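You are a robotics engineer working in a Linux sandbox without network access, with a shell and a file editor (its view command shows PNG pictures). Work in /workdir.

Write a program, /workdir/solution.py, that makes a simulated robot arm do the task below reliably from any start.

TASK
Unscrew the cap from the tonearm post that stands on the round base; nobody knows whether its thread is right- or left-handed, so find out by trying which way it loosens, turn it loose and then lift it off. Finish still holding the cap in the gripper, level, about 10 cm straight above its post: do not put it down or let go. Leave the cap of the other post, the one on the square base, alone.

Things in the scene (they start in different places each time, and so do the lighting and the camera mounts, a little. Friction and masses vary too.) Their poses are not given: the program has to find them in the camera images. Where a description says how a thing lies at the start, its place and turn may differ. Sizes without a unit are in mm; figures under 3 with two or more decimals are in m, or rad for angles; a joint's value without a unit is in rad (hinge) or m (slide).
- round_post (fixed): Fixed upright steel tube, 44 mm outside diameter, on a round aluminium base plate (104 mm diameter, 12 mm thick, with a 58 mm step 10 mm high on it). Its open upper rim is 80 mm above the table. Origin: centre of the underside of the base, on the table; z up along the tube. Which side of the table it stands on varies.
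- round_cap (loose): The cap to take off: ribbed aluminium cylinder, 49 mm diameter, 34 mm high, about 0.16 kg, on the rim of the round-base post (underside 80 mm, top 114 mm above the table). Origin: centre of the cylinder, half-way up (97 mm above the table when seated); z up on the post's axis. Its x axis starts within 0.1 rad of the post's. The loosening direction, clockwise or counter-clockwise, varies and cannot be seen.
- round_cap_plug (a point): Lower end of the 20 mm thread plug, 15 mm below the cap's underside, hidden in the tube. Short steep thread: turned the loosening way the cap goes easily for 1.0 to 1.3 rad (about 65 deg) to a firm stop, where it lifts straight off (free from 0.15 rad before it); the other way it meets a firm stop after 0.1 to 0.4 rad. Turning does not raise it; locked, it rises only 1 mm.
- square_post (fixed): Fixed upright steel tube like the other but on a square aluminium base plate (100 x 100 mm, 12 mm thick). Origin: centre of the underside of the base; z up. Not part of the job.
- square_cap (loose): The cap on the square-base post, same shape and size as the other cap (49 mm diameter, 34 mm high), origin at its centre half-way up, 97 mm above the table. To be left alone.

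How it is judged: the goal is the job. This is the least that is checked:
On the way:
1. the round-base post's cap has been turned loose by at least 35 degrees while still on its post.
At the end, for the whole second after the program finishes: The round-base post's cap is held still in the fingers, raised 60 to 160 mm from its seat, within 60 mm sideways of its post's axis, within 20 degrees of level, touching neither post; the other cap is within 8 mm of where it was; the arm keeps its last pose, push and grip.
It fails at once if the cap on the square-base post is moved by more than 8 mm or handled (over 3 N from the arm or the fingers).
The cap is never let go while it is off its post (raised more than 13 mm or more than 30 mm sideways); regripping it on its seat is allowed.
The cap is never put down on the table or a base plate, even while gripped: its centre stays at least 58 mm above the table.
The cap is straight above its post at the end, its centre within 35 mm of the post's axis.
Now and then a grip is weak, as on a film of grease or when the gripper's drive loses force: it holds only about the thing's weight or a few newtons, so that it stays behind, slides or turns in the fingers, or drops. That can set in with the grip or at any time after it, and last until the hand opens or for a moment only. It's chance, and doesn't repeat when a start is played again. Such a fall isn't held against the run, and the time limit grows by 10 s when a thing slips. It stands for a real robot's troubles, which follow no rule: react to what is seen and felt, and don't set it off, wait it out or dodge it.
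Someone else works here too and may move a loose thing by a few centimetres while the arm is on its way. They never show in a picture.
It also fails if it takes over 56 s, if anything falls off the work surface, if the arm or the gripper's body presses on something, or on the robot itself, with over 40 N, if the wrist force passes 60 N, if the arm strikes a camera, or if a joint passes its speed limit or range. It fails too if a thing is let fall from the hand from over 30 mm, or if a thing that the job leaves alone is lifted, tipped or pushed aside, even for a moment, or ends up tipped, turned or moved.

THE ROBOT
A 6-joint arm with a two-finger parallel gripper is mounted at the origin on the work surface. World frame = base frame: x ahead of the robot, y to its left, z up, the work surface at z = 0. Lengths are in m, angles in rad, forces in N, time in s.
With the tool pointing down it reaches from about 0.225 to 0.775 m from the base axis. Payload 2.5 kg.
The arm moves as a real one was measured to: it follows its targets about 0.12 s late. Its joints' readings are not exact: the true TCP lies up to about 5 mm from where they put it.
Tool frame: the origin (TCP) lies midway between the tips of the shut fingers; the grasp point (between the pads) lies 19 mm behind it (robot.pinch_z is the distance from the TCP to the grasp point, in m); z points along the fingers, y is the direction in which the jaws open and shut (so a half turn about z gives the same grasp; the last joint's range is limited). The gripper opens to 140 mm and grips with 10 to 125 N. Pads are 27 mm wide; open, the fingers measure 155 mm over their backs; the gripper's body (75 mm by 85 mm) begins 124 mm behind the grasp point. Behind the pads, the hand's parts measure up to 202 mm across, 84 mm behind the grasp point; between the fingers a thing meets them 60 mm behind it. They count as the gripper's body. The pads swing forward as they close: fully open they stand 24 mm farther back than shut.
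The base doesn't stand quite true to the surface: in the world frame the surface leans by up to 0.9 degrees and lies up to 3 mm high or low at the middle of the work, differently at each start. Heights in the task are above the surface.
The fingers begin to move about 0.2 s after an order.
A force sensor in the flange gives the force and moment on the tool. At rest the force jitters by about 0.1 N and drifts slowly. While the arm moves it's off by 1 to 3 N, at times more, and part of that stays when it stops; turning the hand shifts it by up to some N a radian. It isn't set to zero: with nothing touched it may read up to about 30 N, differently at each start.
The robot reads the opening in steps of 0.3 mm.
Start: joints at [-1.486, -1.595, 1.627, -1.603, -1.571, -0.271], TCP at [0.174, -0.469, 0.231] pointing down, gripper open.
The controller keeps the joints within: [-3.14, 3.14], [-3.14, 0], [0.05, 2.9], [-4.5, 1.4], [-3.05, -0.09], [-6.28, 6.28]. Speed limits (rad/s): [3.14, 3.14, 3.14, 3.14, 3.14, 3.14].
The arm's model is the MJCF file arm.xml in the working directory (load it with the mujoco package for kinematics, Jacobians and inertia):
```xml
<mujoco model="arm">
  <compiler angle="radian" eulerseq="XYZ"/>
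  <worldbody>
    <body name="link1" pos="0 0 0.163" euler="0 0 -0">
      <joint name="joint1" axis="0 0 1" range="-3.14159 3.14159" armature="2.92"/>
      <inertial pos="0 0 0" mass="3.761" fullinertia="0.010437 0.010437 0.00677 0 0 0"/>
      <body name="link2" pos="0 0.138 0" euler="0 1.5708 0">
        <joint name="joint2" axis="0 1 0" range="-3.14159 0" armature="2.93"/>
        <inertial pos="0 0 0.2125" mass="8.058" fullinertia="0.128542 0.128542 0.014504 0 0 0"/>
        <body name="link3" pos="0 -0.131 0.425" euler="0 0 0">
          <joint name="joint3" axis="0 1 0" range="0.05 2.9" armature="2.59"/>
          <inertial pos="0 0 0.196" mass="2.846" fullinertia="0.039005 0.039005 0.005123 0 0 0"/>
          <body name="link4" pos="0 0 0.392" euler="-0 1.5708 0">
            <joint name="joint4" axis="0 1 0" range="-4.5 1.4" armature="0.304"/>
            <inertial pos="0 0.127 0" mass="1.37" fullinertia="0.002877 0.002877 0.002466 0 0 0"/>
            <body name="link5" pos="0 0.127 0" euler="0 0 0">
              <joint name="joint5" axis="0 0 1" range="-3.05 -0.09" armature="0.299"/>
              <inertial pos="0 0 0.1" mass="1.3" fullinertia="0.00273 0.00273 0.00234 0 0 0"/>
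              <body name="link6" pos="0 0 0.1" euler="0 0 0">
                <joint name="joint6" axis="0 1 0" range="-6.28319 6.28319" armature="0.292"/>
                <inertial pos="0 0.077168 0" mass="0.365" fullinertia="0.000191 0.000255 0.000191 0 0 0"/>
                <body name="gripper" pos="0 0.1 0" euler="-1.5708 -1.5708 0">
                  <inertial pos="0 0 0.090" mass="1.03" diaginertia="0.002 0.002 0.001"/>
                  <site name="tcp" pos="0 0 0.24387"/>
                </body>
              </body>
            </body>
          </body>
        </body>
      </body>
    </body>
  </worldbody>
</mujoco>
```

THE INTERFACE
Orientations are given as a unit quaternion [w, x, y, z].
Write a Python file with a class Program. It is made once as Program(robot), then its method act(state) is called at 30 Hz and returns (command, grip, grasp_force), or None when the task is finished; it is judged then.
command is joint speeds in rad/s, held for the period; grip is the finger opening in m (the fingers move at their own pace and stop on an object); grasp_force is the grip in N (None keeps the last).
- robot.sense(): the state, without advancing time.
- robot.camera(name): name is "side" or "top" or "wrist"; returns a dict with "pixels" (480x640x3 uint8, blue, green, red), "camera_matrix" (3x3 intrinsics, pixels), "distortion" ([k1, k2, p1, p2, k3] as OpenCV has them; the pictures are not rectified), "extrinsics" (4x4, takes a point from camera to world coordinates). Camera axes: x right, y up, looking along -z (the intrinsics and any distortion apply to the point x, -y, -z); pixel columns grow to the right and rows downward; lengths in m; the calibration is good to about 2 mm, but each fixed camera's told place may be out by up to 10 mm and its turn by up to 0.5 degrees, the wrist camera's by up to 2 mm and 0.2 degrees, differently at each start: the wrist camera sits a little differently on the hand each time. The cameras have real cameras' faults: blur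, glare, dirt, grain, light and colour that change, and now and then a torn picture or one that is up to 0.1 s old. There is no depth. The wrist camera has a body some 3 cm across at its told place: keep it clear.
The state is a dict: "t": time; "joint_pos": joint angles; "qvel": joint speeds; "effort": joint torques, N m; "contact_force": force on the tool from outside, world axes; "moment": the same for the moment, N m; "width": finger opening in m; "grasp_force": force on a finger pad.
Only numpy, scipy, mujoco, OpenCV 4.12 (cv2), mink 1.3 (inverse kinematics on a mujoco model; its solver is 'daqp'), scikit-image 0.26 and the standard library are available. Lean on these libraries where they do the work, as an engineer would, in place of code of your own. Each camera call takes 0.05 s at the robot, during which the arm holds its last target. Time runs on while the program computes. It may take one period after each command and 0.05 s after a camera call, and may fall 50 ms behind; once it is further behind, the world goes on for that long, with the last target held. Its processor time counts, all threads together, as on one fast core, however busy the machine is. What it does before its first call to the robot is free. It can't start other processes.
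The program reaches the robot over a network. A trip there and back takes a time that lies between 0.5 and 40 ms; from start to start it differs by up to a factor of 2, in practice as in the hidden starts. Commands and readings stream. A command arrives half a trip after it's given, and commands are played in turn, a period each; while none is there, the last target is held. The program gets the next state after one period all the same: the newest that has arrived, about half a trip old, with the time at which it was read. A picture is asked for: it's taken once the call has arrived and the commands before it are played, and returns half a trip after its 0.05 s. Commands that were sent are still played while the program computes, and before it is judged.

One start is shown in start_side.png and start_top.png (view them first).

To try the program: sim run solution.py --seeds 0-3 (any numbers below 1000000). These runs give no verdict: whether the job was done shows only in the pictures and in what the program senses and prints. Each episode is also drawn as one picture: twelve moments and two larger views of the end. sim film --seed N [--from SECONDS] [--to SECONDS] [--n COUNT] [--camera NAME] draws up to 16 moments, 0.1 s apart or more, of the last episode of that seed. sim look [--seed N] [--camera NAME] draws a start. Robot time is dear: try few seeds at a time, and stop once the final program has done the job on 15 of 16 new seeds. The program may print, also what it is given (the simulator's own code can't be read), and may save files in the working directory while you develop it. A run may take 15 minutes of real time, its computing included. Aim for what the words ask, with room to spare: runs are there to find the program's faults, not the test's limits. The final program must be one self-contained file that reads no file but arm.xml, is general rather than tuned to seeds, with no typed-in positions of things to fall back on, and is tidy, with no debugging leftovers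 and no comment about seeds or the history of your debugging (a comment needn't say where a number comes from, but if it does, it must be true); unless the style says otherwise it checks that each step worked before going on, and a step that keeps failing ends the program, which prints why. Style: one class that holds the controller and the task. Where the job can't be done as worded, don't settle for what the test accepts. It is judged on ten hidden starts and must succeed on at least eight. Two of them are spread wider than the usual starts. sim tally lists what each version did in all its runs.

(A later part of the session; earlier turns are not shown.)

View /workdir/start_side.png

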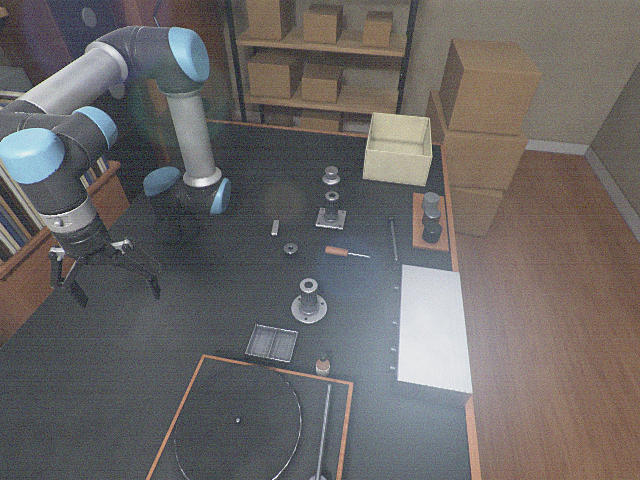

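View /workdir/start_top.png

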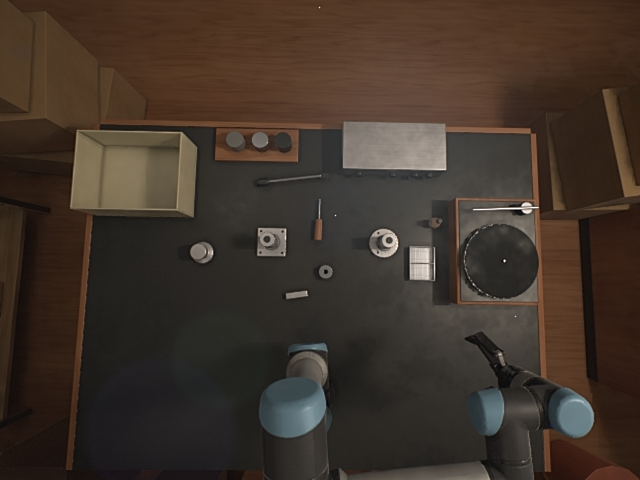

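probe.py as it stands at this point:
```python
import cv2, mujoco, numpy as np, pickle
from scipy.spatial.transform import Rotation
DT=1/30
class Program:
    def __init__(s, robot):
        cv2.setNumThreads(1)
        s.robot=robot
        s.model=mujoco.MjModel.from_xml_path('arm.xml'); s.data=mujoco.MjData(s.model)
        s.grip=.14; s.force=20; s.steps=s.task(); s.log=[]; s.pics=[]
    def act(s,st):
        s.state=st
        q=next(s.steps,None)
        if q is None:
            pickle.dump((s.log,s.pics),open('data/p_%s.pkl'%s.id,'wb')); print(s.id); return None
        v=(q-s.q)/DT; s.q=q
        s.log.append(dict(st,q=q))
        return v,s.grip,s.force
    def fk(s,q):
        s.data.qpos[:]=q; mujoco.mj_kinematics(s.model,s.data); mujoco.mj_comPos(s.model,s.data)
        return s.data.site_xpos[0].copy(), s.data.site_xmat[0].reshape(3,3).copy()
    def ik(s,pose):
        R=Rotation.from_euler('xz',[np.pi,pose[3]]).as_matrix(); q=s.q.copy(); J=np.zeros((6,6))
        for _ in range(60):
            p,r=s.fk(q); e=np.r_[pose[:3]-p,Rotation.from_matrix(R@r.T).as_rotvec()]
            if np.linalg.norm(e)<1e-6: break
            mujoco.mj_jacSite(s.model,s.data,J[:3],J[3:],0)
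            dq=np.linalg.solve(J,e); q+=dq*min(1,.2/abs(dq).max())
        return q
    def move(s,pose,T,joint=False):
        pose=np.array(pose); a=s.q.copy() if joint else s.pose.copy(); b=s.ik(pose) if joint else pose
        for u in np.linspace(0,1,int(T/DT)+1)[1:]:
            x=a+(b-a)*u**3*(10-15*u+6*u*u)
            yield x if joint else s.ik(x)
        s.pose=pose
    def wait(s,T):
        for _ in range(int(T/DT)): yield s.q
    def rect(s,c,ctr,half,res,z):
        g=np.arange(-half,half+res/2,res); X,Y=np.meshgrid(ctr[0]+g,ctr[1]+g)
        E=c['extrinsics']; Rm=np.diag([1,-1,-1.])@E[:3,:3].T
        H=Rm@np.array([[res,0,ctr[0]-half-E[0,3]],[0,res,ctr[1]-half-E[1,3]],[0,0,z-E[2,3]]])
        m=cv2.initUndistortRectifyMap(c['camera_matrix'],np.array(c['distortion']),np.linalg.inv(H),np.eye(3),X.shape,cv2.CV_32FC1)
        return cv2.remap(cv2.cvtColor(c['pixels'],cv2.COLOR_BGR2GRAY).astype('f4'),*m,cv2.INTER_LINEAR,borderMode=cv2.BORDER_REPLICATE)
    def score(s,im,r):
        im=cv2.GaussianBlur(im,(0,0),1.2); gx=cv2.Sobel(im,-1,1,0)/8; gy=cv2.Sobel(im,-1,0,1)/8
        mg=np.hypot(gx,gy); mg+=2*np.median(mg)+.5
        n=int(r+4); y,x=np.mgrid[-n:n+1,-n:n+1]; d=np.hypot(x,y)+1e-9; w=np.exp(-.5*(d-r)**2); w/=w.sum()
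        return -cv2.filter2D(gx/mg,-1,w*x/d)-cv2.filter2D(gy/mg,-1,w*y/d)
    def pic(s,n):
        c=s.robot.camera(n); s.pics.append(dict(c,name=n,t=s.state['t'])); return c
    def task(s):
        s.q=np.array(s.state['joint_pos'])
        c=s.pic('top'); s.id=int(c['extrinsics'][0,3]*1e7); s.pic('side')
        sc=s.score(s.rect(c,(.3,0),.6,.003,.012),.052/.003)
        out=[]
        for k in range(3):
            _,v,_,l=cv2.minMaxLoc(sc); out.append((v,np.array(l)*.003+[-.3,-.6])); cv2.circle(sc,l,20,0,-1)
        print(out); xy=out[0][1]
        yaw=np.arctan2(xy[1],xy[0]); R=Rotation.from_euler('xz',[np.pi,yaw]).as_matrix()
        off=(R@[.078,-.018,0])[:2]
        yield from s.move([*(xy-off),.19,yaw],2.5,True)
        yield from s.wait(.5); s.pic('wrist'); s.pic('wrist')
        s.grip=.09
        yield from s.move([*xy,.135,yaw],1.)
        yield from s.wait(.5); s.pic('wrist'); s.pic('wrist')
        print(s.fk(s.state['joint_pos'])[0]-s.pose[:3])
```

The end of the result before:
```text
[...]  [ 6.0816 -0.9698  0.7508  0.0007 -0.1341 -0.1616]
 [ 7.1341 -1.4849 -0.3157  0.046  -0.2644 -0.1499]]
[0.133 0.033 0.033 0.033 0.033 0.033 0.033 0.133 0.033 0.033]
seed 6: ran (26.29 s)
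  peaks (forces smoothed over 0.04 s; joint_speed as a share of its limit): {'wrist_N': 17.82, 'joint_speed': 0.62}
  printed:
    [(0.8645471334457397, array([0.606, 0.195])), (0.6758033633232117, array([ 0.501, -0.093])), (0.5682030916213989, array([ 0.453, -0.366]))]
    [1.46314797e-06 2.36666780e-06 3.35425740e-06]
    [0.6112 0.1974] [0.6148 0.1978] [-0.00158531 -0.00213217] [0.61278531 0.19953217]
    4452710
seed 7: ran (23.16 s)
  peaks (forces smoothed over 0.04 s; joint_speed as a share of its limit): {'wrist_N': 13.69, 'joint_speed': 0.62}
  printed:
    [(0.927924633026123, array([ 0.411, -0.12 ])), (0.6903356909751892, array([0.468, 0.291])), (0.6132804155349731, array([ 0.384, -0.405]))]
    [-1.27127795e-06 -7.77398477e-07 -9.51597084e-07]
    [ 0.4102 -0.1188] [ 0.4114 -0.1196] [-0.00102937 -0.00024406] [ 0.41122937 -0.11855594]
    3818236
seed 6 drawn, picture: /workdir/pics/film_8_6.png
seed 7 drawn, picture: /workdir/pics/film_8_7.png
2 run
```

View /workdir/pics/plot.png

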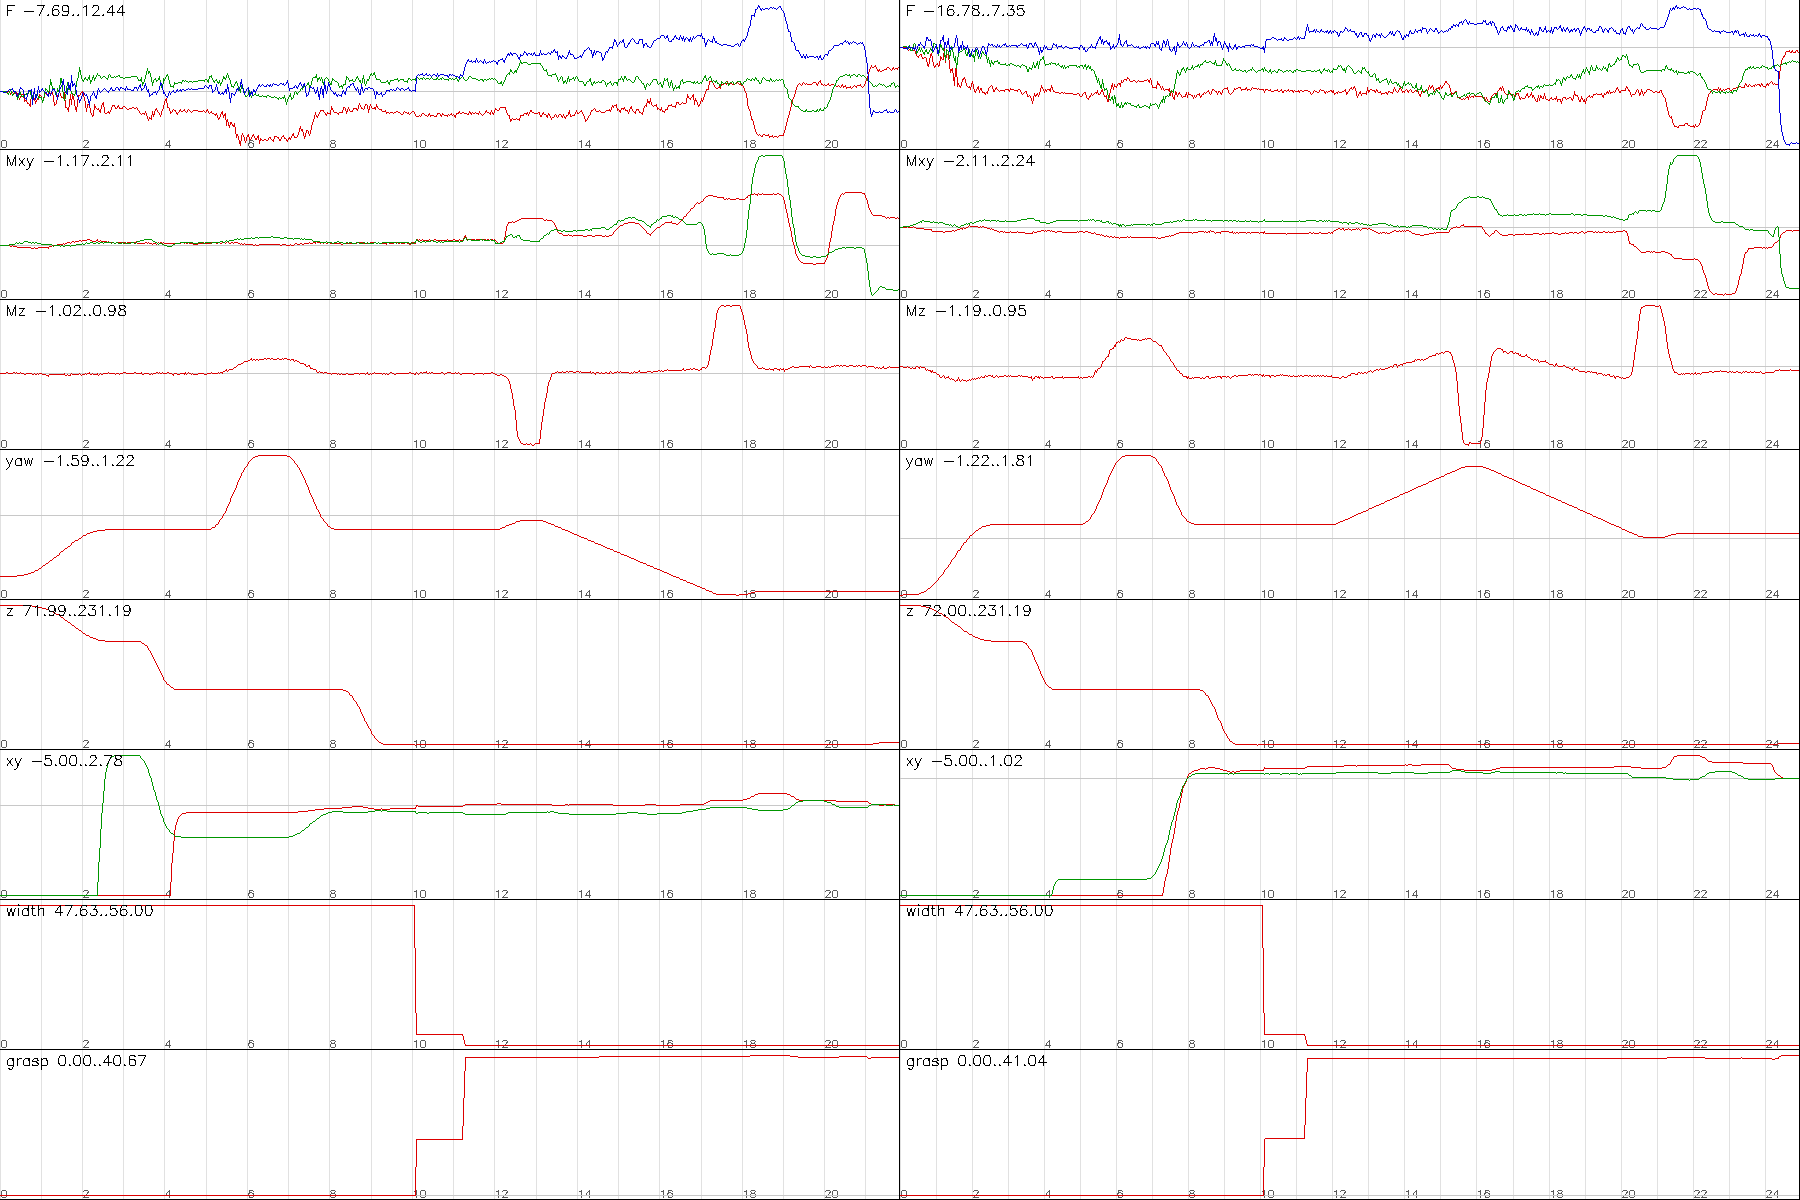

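```bash
cd /workdir; cat > solution.py <<'E'
"""Unscrew the cap of the round-base post and hold it 10 cm above its seat.

The fixed cameras find the round base plate; the wrist camera confirms it and
measures the dark spot in the middle of the cap. The wrist moment tells where
the thread stops, a light pull whether the cap is free there, and the wrist
camera whether the cap stays in the fingers.
"""
import cv2
import mujoco
import numpy as np
from scipy.ndimage import map_coordinates
from scipy.spatial.transform import Rotation

DT = 1 / 30
UP = np.array([0.0, 0.0, 1.0, 0.0])      # a hand pose is (x, y, z, yaw), tool down
YAW = np.array([0.0, 0.0, 0.0, 1.0])

# The parts (m, rad).
BASE_RADIUS, BASE_TOP = 0.052, 0.012
CAP_WIDTH, CAP_TOP = 0.049, 0.114
SPOT_RADIUS = 0.0115
PLUG_LENGTH = 0.015
TIGHT_TRAVEL = 0.7       # a stop met after less turning than this is the tight one
THREAD_TRAVEL = 1.85     # more than the thread allows from stop to stop

# Seeing.
REACH = (0.2, 0.8)
MIN_RIM = 0.6            # share of a circle's rim that has to show
SURVEY_HEIGHT = 0.19
HOVER_HEIGHT = 0.14
VIEW_TURN = 1.4

# Handling (m, rad, s, N, N m).
OPEN, SHUT = 0.09, 0.03
GRASP_DEPTH = 0.044      # of the TCP below the cap's top
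TOUCH_GRIP, FULL_GRIP = 15.0, 50.0
TURN_SPEED = 0.4
STOP_MOMENT = 0.35       # rise of the moment within STOP_WINDOW periods at a stop
STOP_WINDOW = 9
STOP_BACKOFF = 0.06
SIDE_FORCE = 6.0         # the hand gives way to more than this
SIDE_GIVE = 2.5e-4       # m/s per N
AXIAL_FORCE = 12.0
TRIAL_LIFT, FINAL_LIFT = 0.008, 0.10
MAX_SLIDE = 0.004
MAX_GRIPS = 6


class Program:
    """Each step is a generator of joint targets, one for each control period."""

    def __init__(self, robot):
        cv2.setNumThreads(1)
        self.robot = robot
        self.model = mujoco.MjModel.from_xml_path("arm.xml")
        self.data = mujoco.MjData(self.model)
        self.state = None
        self.joints = None           # commanded joint angles
        self.pose = None             # commanded hand pose
        self.opening, self.grip_force = OPEN, TOUCH_GRIP
        self.free_force = None       # force reading with nothing touched
        self.seat = None             # middle of the seated cap's top
        self.direction = 1           # the way of turning that is being tried
        self.turned = 0.0            # all turning done with the cap gripped
        self.steps = self.task()

    def act(self, state):
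        self.state = state
        if self.joints is None:
            self.joints = np.array(state["joint_pos"])
        try:
            target = next(self.steps)
        except StopIteration:
            return None
        except RuntimeError as reason:
            self.say(f"giving up: {reason}")
            return None
        speeds = (target - self.joints) / DT
        self.joints = target
        return speeds, self.opening, self.grip_force

    def say(self, text):
        print(f"{self.state['t']:5.1f} s  {text}")

    # ---- The task ----

    def task(self):
        yield from self.find_cap()
        for _ in range(MAX_GRIPS):
            if ((yield from self.grasp()) and (yield from self.unscrew())
                    and (yield from self.lift())):
                self.say("done: holding the cap above its post")
                return
            yield from self.release()
        raise RuntimeError(f"the cap did not come off in {MAX_GRIPS} grips")

    def find_cap(self):
        """Set self.seat. Each new try views the post from another side."""
        for camera, side in (("top", -1), ("side", 1), ("top", 1), ("side", -1)):
            for base in self.base_candidates(camera):
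                self.seat = yield from self.measure_cap(base, side * VIEW_TURN)
                if self.seat is not None:
                    self.say(f"cap found at {self.seat.round(4)}")
                    return
                self.say(f"no capped round-base post seen at {base[:2].round(3)}")
                yield from self.move_to_height(SURVEY_HEIGHT)
        raise RuntimeError("the round-base post and its cap were not found")

    def measure_cap(self, base, turn):
        """View a candidate from above; return the middle of its cap's top, or None."""
        yaw = np.arctan2(base[1], base[0])
        tcp, hand = self.forward(self.state["joint_pos"])
        mount = hand.T @ (self.robot.camera("wrist")["extrinsics"][:3, 3] - tcp)
        above = base - self.tool_down(yaw + turn) @ mount
        yield from self.swing([*above[:2], SURVEY_HEIGHT, yaw + turn])
        yield from self.settle()
        base, _ = self.sight(base, 0.06, [BASE_RADIUS], bright=True)
        if base is None:
            return None
        spot, eye = self.sight_spot([*base[:2], CAP_TOP])
        if spot is None:
            return None
        views = [(spot, eye, yaw + turn)]
        for view_yaw in (yaw + turn, yaw):
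            yield from self.move([*spot[:2], HOVER_HEIGHT, view_yaw])
            yield from self.settle()
            point, eye = self.sight_spot(spot)
            if point is not None:
                views.append((point, eye, view_yaw))
        top = self.triangulate(views)
        return top if len(views) > 1 and np.linalg.norm(top - spot) < 0.015 else None

    def grasp(self):
        """Close on the seated cap, lightly first; return whether it is gripped."""
        x, y, top = self.seat
        yield from self.move([x, y, self.pose[2], np.arctan2(y, x)])
        if not (yield from self.feel_to_height(top - GRASP_DEPTH, 0.05)):
            self.say("the fingers met something on the way down")
            yield from self.move_to_height(HOVER_HEIGHT)
            return False
        yield from self.settle()
        self.free_force = self.force()
        self.opening = SHUT
        for self.grip_force, duration in ((TOUCH_GRIP, 0.9), (FULL_GRIP, 0.5)):
            for _ in range(round(duration / DT)):
                yield self.give_way()
        if not self.gripping():
            self.say(f"poor grip: {self.state['width'] * 1e3:.1f} mm, "
                     f"{self.state['grasp_force']:.0f} N")
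        return self.gripping()

    def unscrew(self):
        """Turn to the stop where the cap yields to a pull; return whether it did."""
        for _ in range(3):
            if not (yield from self.turn_to_stop()):
                self.say("no stop felt: the cap slips in the fingers")
                return False
            way = "counter-clockwise" if self.direction > 0 else "clockwise"
            self.say(f"{way} stop after {self.turned:.2f} rad in all")
            if self.turned > TIGHT_TRAVEL:
                seated = self.pose[2]
                if (yield from self.feel_to_height(seated + TRIAL_LIFT, 0.007)):
                    return True
                self.say("the cap is locked here")
                yield from self.move_to_height(seated)
                yield from self.settle()
            self.direction = -self.direction
        return False

    def turn_to_stop(self):
        """Turn until a stop is felt and ease off it; return False if none comes.

        The moment reading drifts as the hand turns, so only a quick rise counts.
        """
        resistance = []
        for _ in range(round(THREAD_TRAVEL / TURN_SPEED / DT)):
            if not self.gripping():
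                break
            resistance.append(-self.direction * self.state["moment"][2])
            if resistance[-1] - min(resistance[-STOP_WINDOW:]) > STOP_MOMENT:
                lag = abs(self.joints[5] - self.state["joint_pos"][5])
                self.turned -= lag + STOP_BACKOFF
                yield from self.move(self.pose - YAW * self.direction * (lag + STOP_BACKOFF))
                yield from self.settle()
                return True
            self.turned += TURN_SPEED * DT
            self.pose = self.pose + YAW * self.direction * TURN_SPEED * DT
            yield self.give_way()
        return False

    def lift(self):
        """Raise the loosened cap; return whether it is held still up there."""
        yield from self.settle()
        if not self.cap_in_place():
            return False
        goal = [*self.pose[:2], self.seat[2] - GRASP_DEPTH + FINAL_LIFT, self.pose[3]]
        yield from self.move(goal)
        yield from self.settle()
        return self.cap_in_place()

    def cap_in_place(self):
        """Whether the cap is felt and seen where the fingers took it."""
        slide = self.cap_slide()
        self.say(f"slide {slide} grip {self.state['grasp_force']:.1f} w {self.state['width']:.4f}")
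        return self.gripping() and (slide is None or slide < MAX_SLIDE)

    def release(self):
        """Open the fingers, after seating the cap if they hold it off its post."""
        seated = self.seat[2] - GRASP_DEPTH
        if self.pose[2] > seated + 1.2 * TRIAL_LIFT and self.cap_between_pads():
            slide = self.cap_slide() or 0.0
            yield from self.move_to_height(seated + slide + PLUG_LENGTH + 0.008)
            yield from self.feel_to_height(seated + slide, 0.015)
        self.opening = OPEN
        yield from self.settle(0.8)
        if self.state["width"] < OPEN - 0.01:
            raise RuntimeError("the fingers do not open")

    # ---- Feeling ----

    def force(self):
        return np.array(self.state["contact_force"])

    def cap_between_pads(self):
        return abs(self.state["width"] - CAP_WIDTH) < 0.004

    def gripping(self):
        return self.cap_between_pads() and self.state["grasp_force"] > FULL_GRIP / 2

    def give_way(self):
        """Joint target for the hand pose, shifted to relieve any side force."""
        push = (self.force() - self.free_force)[:2]
        size = np.linalg.norm(push)
        if size > SIDE_FORCE:
            self.pose[:2] += push / size * (size - SIDE_FORCE) * SIDE_GIVE * DT
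        return self.inverse(self.pose)

    def feel_to_height(self, height, speed):
        """Move straight up or down; return False as soon as something resists."""
        start, way = self.force()[2], np.sign(height - self.pose[2])
        count = int(abs(height - self.pose[2]) / speed / DT) + 2
        for z in np.r_[np.linspace(self.pose[2], height, count), [height] * 5]:
            if way * (start - self.force()[2]) > AXIAL_FORCE:
                return False
            self.pose[2] = z
            yield self.inverse(self.pose)
        return True

    # ---- Seeing ----

    def base_candidates(self, camera):
        """Places in reach where a fixed camera sees a round base plate, best first."""
        found = self.circles(self.robot.camera(camera), [0, 0, BASE_TOP], REACH[1],
                             BASE_RADIUS, bright=True, pixels=15, count=8)
        return [point for rim, point in sorted(found, key=lambda c: -c[0])
                if rim > MIN_RIM and REACH[0] < np.hypot(*point[:2]) < REACH[1]][:2]

    def sight(self, near, span, radii, bright):
        """A disc's centre (None if unseen) over a few wrist pictures, and the camera's place."""
        points = []
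        for _ in range(5):
            picture = self.robot.camera("wrist")
            eye = picture["extrinsics"][:3, 3]
            rim, point = max((self.circles(picture, near, span, radius, bright)[0]
                              for radius in radii), key=lambda c: c[0])
            if rim > MIN_RIM:
                for other in points:
                    if np.linalg.norm(point - other) < 0.001:
                        return (point + other) / 2, eye
                points.append(point)
        return (points[-1] if len(points) > 1 else None), eye

    def sight_spot(self, near):
        return self.sight(near, 0.02, SPOT_RADIUS * np.array([1.0, 0.9]), bright=False)

    def cap_slide(self):
        """How far the cap is seen below its place in the fingers, or None if unseen."""
        place = self.pose[:3] + [0, 0, GRASP_DEPTH]
        spot, eye = self.sight_spot(place)
        if spot is None:
            return None
        ray = spot - eye
        on_axis = eye + ray * ((place - eye)[:2] @ ray[:2]) / (ray[:2] @ ray[:2])
        return place[2] - on_axis[2]

    def triangulate(self, views):
        """Least-squares point of sightings (point, camera place, hand yaw).

        The sideways error of the camera's mount is solved for with it. Two weak
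        priors, on that error and on the cap's height, cover a missing view.
        """
        rows = [0.05 * np.eye(5)[2:]]
        values = [0.05 * np.array([CAP_TOP, 0, 0])]
        for point, eye, yaw in views:
            ray = (point - eye) / np.linalg.norm(point - eye)
            across = np.eye(3) - np.outer(ray, ray)
            rows.append(across @ np.c_[np.eye(3), -self.tool_down(yaw)[:, :2]])
            values.append(across @ eye)
        return np.linalg.lstsq(np.vstack(rows), np.concatenate(values), rcond=None)[0][:3]

    @staticmethod
    def plan_view(picture, corner, step, size):
        """Grey picture of a level plane: columns along x and rows along y from corner."""
        pose = picture["extrinsics"]
        to_camera = np.diag([1, -1, -1]) @ pose[:3, :3].T
        plane = to_camera @ np.c_[[step, 0, 0], [0, step, 0], corner - pose[:3, 3]]
        maps = cv2.initUndistortRectifyMap(
            picture["camera_matrix"], np.asarray(picture["distortion"]),
            np.linalg.inv(plane), np.eye(3), (size, size), cv2.CV_32FC1)
        grey = cv2.cvtColor(picture["pixels"], cv2.COLOR_BGR2GRAY).astype(np.float32)
        return cv2.remap(grey, *maps, cv2.INTER_LINEAR, borderMode=cv2.BORDER_REPLICATE)

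    def circles(self, picture, near, span, radius, bright, pixels=20, count=1):
        """Best level discs within span of near, as (share of the rim seen, centre).

        Edge directions are matched rather than brightness, so lighting matters
        little. The plan view is scaled to have that many pixels to the radius.
        """
        step, half = radius / pixels, span + 1.2 * radius
        corner = np.asarray(near) - [half, half, 0]
        plan = self.plan_view(picture, corner, step, int(2 * half / step))
        edges = np.array(np.gradient(cv2.GaussianBlur(plan, (0, 0), 1.2))[::-1])
        strength = np.hypot(*edges)
        edges *= (-1 if bright else 1) / (strength + 2 * np.median(strength) + 0.3)

        offsets = np.mgrid[-pixels - 4:pixels + 5, -pixels - 4:pixels + 5][::-1]
        distance = np.maximum(np.hypot(*offsets), 1)
        ring = offsets / distance * np.exp(-0.5 * (distance - pixels) ** 2)
        score = sum(cv2.filter2D(edge, -1, kernel, borderType=cv2.BORDER_CONSTANT)
                    for edge, kernel in zip(edges, ring))

        angles = np.linspace(0, 2 * np.pi, 72, endpoint=False)
        outward = np.array([np.cos(angles), np.sin(angles)])
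        unvisited, found = score[1:-1, 1:-1].copy(), []
        for _ in range(count):
            col, row = cv2.minMaxLoc(unvisited)[3]
            cv2.circle(unvisited, (col, row), pixels, 0, -1)
            peak = score[row:row + 3, col:col + 3]
            before, top, after = np.c_[peak[1], peak[:, 1]]
            shift = (after - before) / np.maximum(4 * top - 2 * (before + after), 1e-6)
            centre = np.array([col + 1, row + 1]) + np.clip(shift, -1, 1)
            rim = centre[:, None] + pixels * outward
            seen = np.array([map_coordinates(edge, rim[::-1], order=1) for edge in edges])
            fits = (seen * outward).sum(0) > np.maximum(0.95 * np.hypot(*seen), 0.25)
            found.append((fits.mean(), corner + [*(centre * step), 0]))
        return found

    # ---- Moving ----

    @staticmethod
    def tool_down(yaw):
        return Rotation.from_euler("xz", [np.pi, yaw]).as_matrix()

    def forward(self, joints):
        self.data.qpos[:] = joints
        mujoco.mj_kinematics(self.model, self.data)
        mujoco.mj_comPos(self.model, self.data)
        tcp = self.data.site("tcp")
        return tcp.xpos.copy(), tcp.xmat.reshape(3, 3).copy()

    def inverse(self, pose):
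        """Joint angles for a hand pose, near the commanded ones."""
        raise NotImplementedError

    @staticmethod
    def ease(duration):
        """Minimum-jerk progress from 0 to 1, a value for each period."""
        u = np.linspace(0, 1, int(duration / DT) + 2)[1:]
        return u ** 3 * (10 - 15 * u + 6 * u ** 2)

    def swing(self, pose):
        """Go to a distant hand pose in joint space."""
        self.pose = np.array(pose)
        start, change = self.joints, self.inverse(self.pose) - self.joints
        for share in self.ease(0.7 + np.abs(change).max()):
            yield start + share * change

    def move(self, pose):
        """Go to a hand pose along a straight line."""
        start, change = self.pose, pose - self.pose
        duration = 0.2 + max(np.linalg.norm(change[:3]) / 0.12, abs(change[3]) / 1.2)
        for share in self.ease(duration):
            self.pose = start + share * change
            yield self.inverse(self.pose)

    def move_to_height(self, height):
        yield from self.move(self.pose + UP * (height - self.pose[2]))

    def settle(self, duration=0.3):
        for _ in range(round(duration / DT)):
            yield self.joints
E
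python - <<'E'
s=open('/workdir/solution.py').read()
s=s.replace("import cv2\n","import cv2\nimport mink\n")
s=s.replace('''        self.model = mujoco.MjModel.from_xml_path("arm.xml")
        self.data = mujoco.MjData(self.model)
''','''        self.arm = mink.Configuration(mujoco.MjModel.from_xml_path("arm.xml"))
        self.arm_limits = [mink.ConfigurationLimit(self.arm.model)]
        self.tcp_task = mink.FrameTask("tcp", "site", position_cost=1.0, orientation_cost=0.3,
                                       lm_damping=1.0)
''')
a=s.index("    def forward(");b=s.index("    @staticmethod\n    def ease")
s=s[:a]+'''    def forward(self, joints):
        """The TCP's place and rotation matrix."""
        self.arm.update(np.asarray(joints))
        tcp = self.arm.get_transform_frame_to_world("tcp", "site")
        return tcp.translation(), tcp.rotation().as_matrix()

    def inverse(self, pose):
        """Joint angles for a hand pose, near the commanded ones."""
        self.tcp_task.set_target(mink.SE3.from_rotation_and_translation(
            mink.SO3.from_matrix(self.tool_down(pose[3])), pose[:3]))
        self.arm.update(self.joints)
        for _ in range(100):
            if np.linalg.norm(self.tcp_task.compute_error(self.arm)) < 1e-5:
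                return self.arm.q
            speeds = mink.solve_ik(self.arm, [self.tcp_task], DT, "daqp", limits=self.arm_limits)
            self.arm.integrate_inplace(speeds, DT)
        raise RuntimeError(f"the hand cannot reach {pose.round(3)}")

'''+s[b:]
open('/workdir/solution.py','w').write(s)
E
cat > devtail.py <<'E'


import pickle
Base = Program
class Program(Base):
    def __init__(s, robot):
        s.log=[]; s.pics=[]; s.id=None
        class R:
            def camera(_, n):
                c=robot.camera(n); s.pics.append(dict(c,name=n,t=s.state['t']))
                if s.id is None: s.id=int(c['extrinsics'][0,3]*1e7); print('id',s.id)
                return c
        super().__init__(R())
    def circles(s,p,*a,**k):
        f=super().circles(p,*a,**k); s.pics[-1].setdefault('found',[]).extend(f); return f
    def act(s, st):
        r=super().act(st); s.log.append(st)
        if r is None:
            print('rims',' '.join('%s%.2f'%(p['name'][0],max(f[0] for f in p['found'])) for p in s.pics if 'found' in p), '| 2nd %.2f'%sorted(f[0] for f in s.pics[0]['found'])[-2])
            pickle.dump((s.log,s.pics),open('data/r_%s.pkl'%s.id,'wb'))
        return r
E
cat > t4.py <<'E'
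import pickle,glob,time,numpy as np
from solution import *
s=Program(None)
for f in sorted(glob.glob('data/[pq]_*')):
    L,P=pickle.load(open(f,'rb'))
    for c in P[:2]:
        t=time.time(); F=s.circles(c,[0,0,.012],.8,.052,True,15,8); F.sort(key=lambda c:-c[0])
        print(c['name'],[(round(r,2),p[:2].round(3)) for r,p in F[:3]],round(time.time()-t,3))
        if c['name']=='top': b=F[0][1]
    t=time.time();print(s.circles(P[2],b,.06,.052,True),[s.circles(c,[*b[:2],.114],.02,.0115,False)[0][0] for c in P[2:]],time.time()-t)
q0=np.array([-1.486, -1.595, 1.627, -1.603, -1.571, -0.271])
for az in (-1,-.5,0,.5,1):
  for r in (.3,.5,.76):
    for tn in (-1.4,1.4):
        s.joints=q0; t=time.time()
        print(az,r,tn,s.inverse(np.array([r*np.cos(az),r*np.sin(az),.19,az+tn])).round(2),round(time.time()-t,3))
E
python t4.py
```

```text
top [(np.float64(1.0), array([ 0.576, -0.3  ])), (np.float64(0.46), array([0.501, 0.06 ])), (np.float64(0.43), array([ 0.508, -0.598]))] 0.031
side [(np.float64(0.81), array([ 0.579, -0.295])), (np.float64(0.5), array([-0.014,  0.287])), (np.float64(0.47), array([-0.382, -0.03 ]))] 0.026
[(np.float64(1.0), array([ 0.57742195, -0.29199051,  0.012     ]))] [np.float64(1.0), np.float64(1.0), np.float64(1.0), np.float64(1.0)] 0.01312875747680664
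top [(np.float64(1.0), array([0.623, 0.17 ])), (np.float64(0.47), array([ 0.451, -0.357])), (np.float64(0.46), array([-0.048,  0.023]))] 0.027
side [(np.float64(0.75), array([0.621, 0.174])), (np.float64(0.53), array([-0.017,  0.29 ])), (np.float64(0.5), array([ 0.461, -0.346]))] 0.026
[(np.float64(1.0), array([0.61405244, 0.16828857, 0.012     ]))] [np.float64(1.0), np.float64(1.0), np.float64(1.0), np.float64(1.0)] 0.01255345344543457
top [(np.float64(1.0), array([0.493, 0.241])), (np.float64(0.53), array([-0.076, -0.009])), (np.float64(0.5), array([ 0.505, -0.221]))] 0.025
side [(np.float64(0.82), array([0.487, 0.249])), (np.float64(0.51), array([ 0.44, -0.38])), (np.float64(0.47), array([ 0.505, -0.227]))] 0.025
[(np.float64(1.0), array([0.49571312, 0.24262433, 0.012     ]))] [np.float64(1.0), np.float64(1.0), np.float64(1.0), np.float64(1.0)] 0.012551546096801758
top [(np.float64(1.0), array([0.542, 0.141])), (np.float64(0.6), array([-0.032, -0.592])), (np.float64(0.54), array([-0.065,  0.039]))] 0.025
side [(np.float64(0.92), array([0.541, 0.139])), (np.float64(0.56), array([-0.048,  0.289])), (np.float64(0.53), array([ 0.481, -0.375]))] 0.025
[(np.float64(1.0), array([0.55031895, 0.14276179, 0.012     ]))] [np.float64(1.0), np.float64(1.0), np.float64(1.0), np.float64(1.0)] 0.012510299682617188
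top [(np.float64(1.0), array([ 0.409, -0.121])), (np.float64(0.61), array([-0.007, -0.602])), (np.float64(0.5), array([ 0.091, -0.005]))] 0.025
side [(np.float64(0.82), array([ 0.404, -0.116])), (np.float64(0.53), array([-0.212,  0.316])), (np.float64(0.51), array([-0.036,  0.302]))] 0.024
[(np.float64(1.0), array([ 0.41181951, -0.11883361,  0.012     ]))] [np.float64(1.0), np.float64(1.0), np.float64(1.0), np.float64(1.0), np.float64(1.0), np.float64(1.0), np.float64(0.9722222222222222), np.float64(0.9583333333333334), np.float64(1.0)] 0.02512645721435547
top [(np.float64(1.0), array([0.607, 0.194])), (np.float64(0.69), array([ 0.08 , -0.001])), (np.float64(0.56), array([ 0.502, -0.092]))] 0.026
side [(np.float64(0.76), array([0.617, 0.203])), (np.float64(0.64), array([ 0.024, -0.014])), (np.float64(0.62), array([-0.032,  0.303]))] 0.025
[(np.float64(1.0), array([0.61274496, 0.1977555 , 0.012     ]))] [np.float64(1.0), np.float64(1.0), np.float64(1.0), np.float64(1.0), np.float64(1.0), np.float64(1.0), np.float64(1.0), np.float64(1.0), np.float64(0.9583333333333334)] 0.025010108947753906
-1 0.3 -1.4 [-1.46 -2.12  2.1  -1.55 -1.57  0.94] 0.001
-1 0.3 1.4 [-1.46 -2.12  2.1  -1.55 -1.57 -1.86] 0.001
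-1 0.5 -1.4 [-1.27 -1.59  1.72 -1.71 -1.57  1.13] 0.0
-1 0.5 1.4 [-1.27 -1.59  1.72 -1.71 -1.57 -1.67] 0.0
-1 0.76 -1.4 [-1.18 -0.92  0.84 -1.49 -1.57  1.22] 0.0
-1 0.76 1.4 [-1.18 -0.92  0.84 -1.49 -1.57 -1.58] 0.0
-0.5 0.3 -1.4 [-0.96 -2.12  2.1  -1.55 -1.57  0.94] 0.0
-0.5 0.3 1.4 [-0.96 -2.12  2.1  -1.55 -1.57 -1.86] 0.001
-0.5 0.5 -1.4 [-0.77 -1.59  1.72 -1.71 -1.57  1.13] 0.0
-0.5 0.5 1.4 [-0.77 -1.59  1.72 -1.71 -1.57 -1.67] 0.0
-0.5 0.76 -1.4 [-0.68 -0.92  0.84 -1.49 -1.57  1.22] 0.001
-0.5 0.76 1.4 [-0.68 -0.92  0.84 -1.49 -1.57 -1.58] 0.001
0 0.3 -1.4 [-0.46 -2.12  2.1  -1.55 -1.57  0.94] 0.0
0 0.3 1.4 [-0.46 -2.12  2.1  -1.55 -1.57 -1.86] 0.001
0 0.5 -1.4 [-0.27 -1.59  1.72 -1.71 -1.57  1.13] 0.0
0 0.5 1.4 [-0.27 -1.59  1.72 -1.71 -1.57 -1.67] 0.0
0 0.76 -1.4 [-0.18 -0.92  0.84 -1.49 -1.57  1.22] 0.001
0 0.76 1.4 [-0.18 -0.92  0.84 -1.49 -1.57 -1.58] 0.001
0.5 0.3 -1.4 [ 0.04 -2.12  2.1  -1.55 -1.57  0.94] 0.001
0.5 0.3 1.4 [ 0.04 -2.12  2.1  -1.55 -1.57 -1.86] 0.001
0.5 0.5 -1.4 [ 0.23 -1.59  1.72 -1.71 -1.57  1.13] 0.001
0.5 0.5 1.4 [ 0.23 -1.59  1.72 -1.71 -1.57 -1.67] 0.001
0.5 0.76 -1.4 [ 0.32 -0.92  0.84 -1.49 -1.57  1.22] 0.001
0.5 0.76 1.4 [ 0.32 -0.92  0.84 -1.49 -1.57 -1.58] 0.001
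1 0.3 -1.4 [ 0.54 -2.12  2.1  -1.55 -1.57  0.94] 0.001
Traceback (most recent call last):
  File "/workdir/t4.py", line 16, in <module>
    print(az,r,tn,s.inverse(np.array([r*np.cos(az),r*np.sin(az),.19,az+tn])).round(2),round(time.time()-t,3))
                  ~~~~~~~~~^^^^^^^^^^^^^^^^^^^^^^^^^^^^^^^^^^^^^^^^^^^^^^^^^
  File "/workdir/solution.py", line 373, in inverse
    raise RuntimeError(f"the hand cannot reach {pose.round(3)}")
RuntimeError: the hand cannot reach [0.162 0.252 0.19  2.4  ]
```

```bash
cd /workdir; python - <<'E'
s=open('/workdir/solution.py').read()
s=s.replace('''            self.joints = np.array(state["joint_pos"])
''','''            self.joints = np.array(state["joint_pos"])
            tcp, hand = self.forward(self.joints)
            self.pose = np.r_[tcp, self.bearing(hand[:, 0])]
''')
s=s.replace("np.arctan2(base[1], base[0])","self.bearing(base)").replace("np.arctan2(y, x)","self.bearing(self.seat)")
s=s.replace('''    @staticmethod
    def tool_down''','''    @staticmethod
    def bearing(vector):
        return np.arctan2(vector[1], vector[0])

    @staticmethod
    def tool_down''')
s=s.replace('''    def inverse(self, pose):
        """Joint angles for a hand pose, near the commanded ones."""''','''    def inverse(self, pose, guess=None):
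        """Joint angles for a hand pose, near the guess or else the commanded ones."""''')
s=s.replace("self.arm.update(self.joints)","self.arm.update(self.joints if guess is None else guess)")
s=s.replace('''        self.pose = np.array(pose)
        start, change = self.joints, self.inverse(self.pose) - self.joints
''','''        sweep = self.bearing(pose) - self.bearing(self.pose)
        guess = self.joints + [sweep, 0, 0, 0, 0, sweep - (pose[3] - self.pose[3])]
        self.pose = np.array(pose)
        start, change = self.joints, self.inverse(self.pose, guess) - self.joints
''')
open('/workdir/solution.py','w').write(s)
E
cat solution.py devtail.py > dev.py; sim run dev.py --seeds 10-15
```

```text
seed 10: ran (19.58 s)
  peaks (forces smoothed over 0.04 s; joint_speed as a share of its limit): {'wrist_N': 4.74, 'joint_speed': 0.58}
  printed:
    id 4465730
      6.0 s  cap found at [ 0.5571 -0.1782  0.1141]
     11.1 s  counter-clockwise stop after 0.24 rad in all
     15.1 s  clockwise stop after 1.51 rad in all
     16.8 s  slide -0.00333707634071205 grip 49.5 w 0.0473
     18.2 s  slide -0.0032780907060484255 grip 49.6 w 0.0473
     18.2 s  done: holding the cap above its post
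    rims t1.00 w1.00 w1.00 w1.00 w1.00 w1.00 w1.00 w1.00 w1.00 w1.00 w1.00 w1.00 w1.00 | 2nd 0.58
seed 11: ran (17.67 s)
  peaks (forces smoothed over 0.04 s; joint_speed as a share of its limit): {'wrist_N': 6.88, 'joint_speed': 0.58}
  printed:
    id 3942116
      5.9 s  cap found at [0.4367 0.0738 0.11  ]
     13.2 s  counter-clockwise stop after 1.07 rad in all
     14.9 s  slide -0.005109623100337926 grip 49.7 w 0.0473
     16.3 s  slide -0.004599492943093836 grip 49.7 w 0.0473
     16.3 s  done: holding the cap above its post
    rims t1.00 w1.00 w1.00 w1.00 w1.00 w1.00 w1.00 w1.00 w1.00 w1.00 w1.00 w1.00 w1.00 | 2nd 0.47
seed 12: ran (19.82 s)
  peaks (forces smoothed over 0.04 s; joint_speed as a share of its limit): {'wrist_N': 4.42, 'joint_speed': 0.58}
  printed:
    id 4020460
      6.4 s  cap found at [0.5555 0.3356 0.115 ]
     11.3 s  counter-clockwise stop after 0.17 rad in all
     15.3 s  clockwise stop after 1.44 rad in all
     17.0 s  slide -0.0007474093723053715 grip 49.7 w 0.0473
     18.4 s  slide -0.0006438428124294349 grip 49.6 w 0.0473
     18.4 s  done: holding the cap above its post
    rims t0.92 w1.00 w1.00 w1.00 w1.00 w1.00 w1.00 w1.00 w1.00 w1.00 w1.00 w1.00 w1.00 | 2nd 0.57
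seed 13: ran (17.75 s)
  peaks (forces smoothed over 0.04 s; joint_speed as a share of its limit): {'wrist_N': 5.92, 'joint_speed': 0.58}
  printed:
    id 4418251
      6.0 s  cap found at [ 0.4885 -0.3402  0.1146]
     13.3 s  counter-clockwise stop after 1.11 rad in all
     14.9 s  slide -0.0015664603063886146 grip 49.7 w 0.0473
     16.3 s  slide -0.0009779573560230737 grip 49.7 w 0.0473
     16.3 s  done: holding the cap above its post
    rims t0.97 w1.00 w1.00 w1.00 w1.00 w1.00 w1.00 w1.00 w1.00 w1.00 w1.00 w0.96 w0.97 | 2nd 0.58
seed 14: ran (17.92 s)
  peaks (forces smoothed over 0.04 s; joint_speed as a share of its limit): {'wrist_N': 5.11, 'joint_speed': 0.58}
  printed:
    id 4187098
      6.0 s  cap found at [0.656  0.0883 0.115 ]
     13.4 s  counter-clockwise stop after 1.16 rad in all
     15.1 s  slide -0.0039260523277719755 grip 49.8 w 0.0473
     16.5 s  slide -0.0033524171424184346 grip 49.8 w 0.0473
     16.5 s  done: holding the cap above its post
    rims t1.00 w1.00 w1.00 w1.00 w1.00 w1.00 w1.00 w1.00 w1.00 w1.00 w1.00 w1.00 w1.00 | 2nd 0.51
seed 15: ran (19.84 s)
  peaks (forces smoothed over 0.04 s; joint_speed as a share of its limit): {'wrist_N': 7.64, 'joint_speed': 0.58}
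  printed:
    id 4029810
      6.3 s  cap found at [0.5436 0.2991 0.1172]
     11.3 s  counter-clockwise stop after 0.20 rad in all
     15.4 s  clockwise stop after 1.48 rad in all
     17.0 s  slide -0.0012524793949884316 grip 49.6 w 0.0473
     18.4 s  slide -0.0011687769374293944 grip 49.6 w 0.0473
     18.4 s  done: holding the cap above its post
    rims t0.93 w1.00 w1.00 w1.00 w1.00 w1.00 w1.00 w1.00 w1.00 w1.00 w1.00 w1.00 w1.00 | 2nd 0.53
seed 10 drawn, picture: /workdir/pics/film_14_10.png
seed 11 drawn, picture: /workdir/pics/film_14_11.png
seed 12 drawn, picture: /workdir/pics/film_14_12.png
seed 13 drawn, picture: /workdir/pics/film_14_13.png
seed 14 drawn, picture: /workdir/pics/film_14_14.png
seed 15 drawn, picture: /workdir/pics/film_14_15.png
6 run
```

View /workdir/pics/film_14_10.png

```bash
cd /workdir; python - <<'E'
import pickle,glob,cv2,numpy as np
rows=[]
for f in sorted(glob.glob('data/r_*')):
    L,P=pickle.load(open(f,'rb')); rows.append(np.vstack([P[k]['pixels'][130:430,200:500] for k in (-3,-1)]))
cv2.imwrite('pics/t.png',np.hstack(rows))
E
```

View /workdir/pics/t.png

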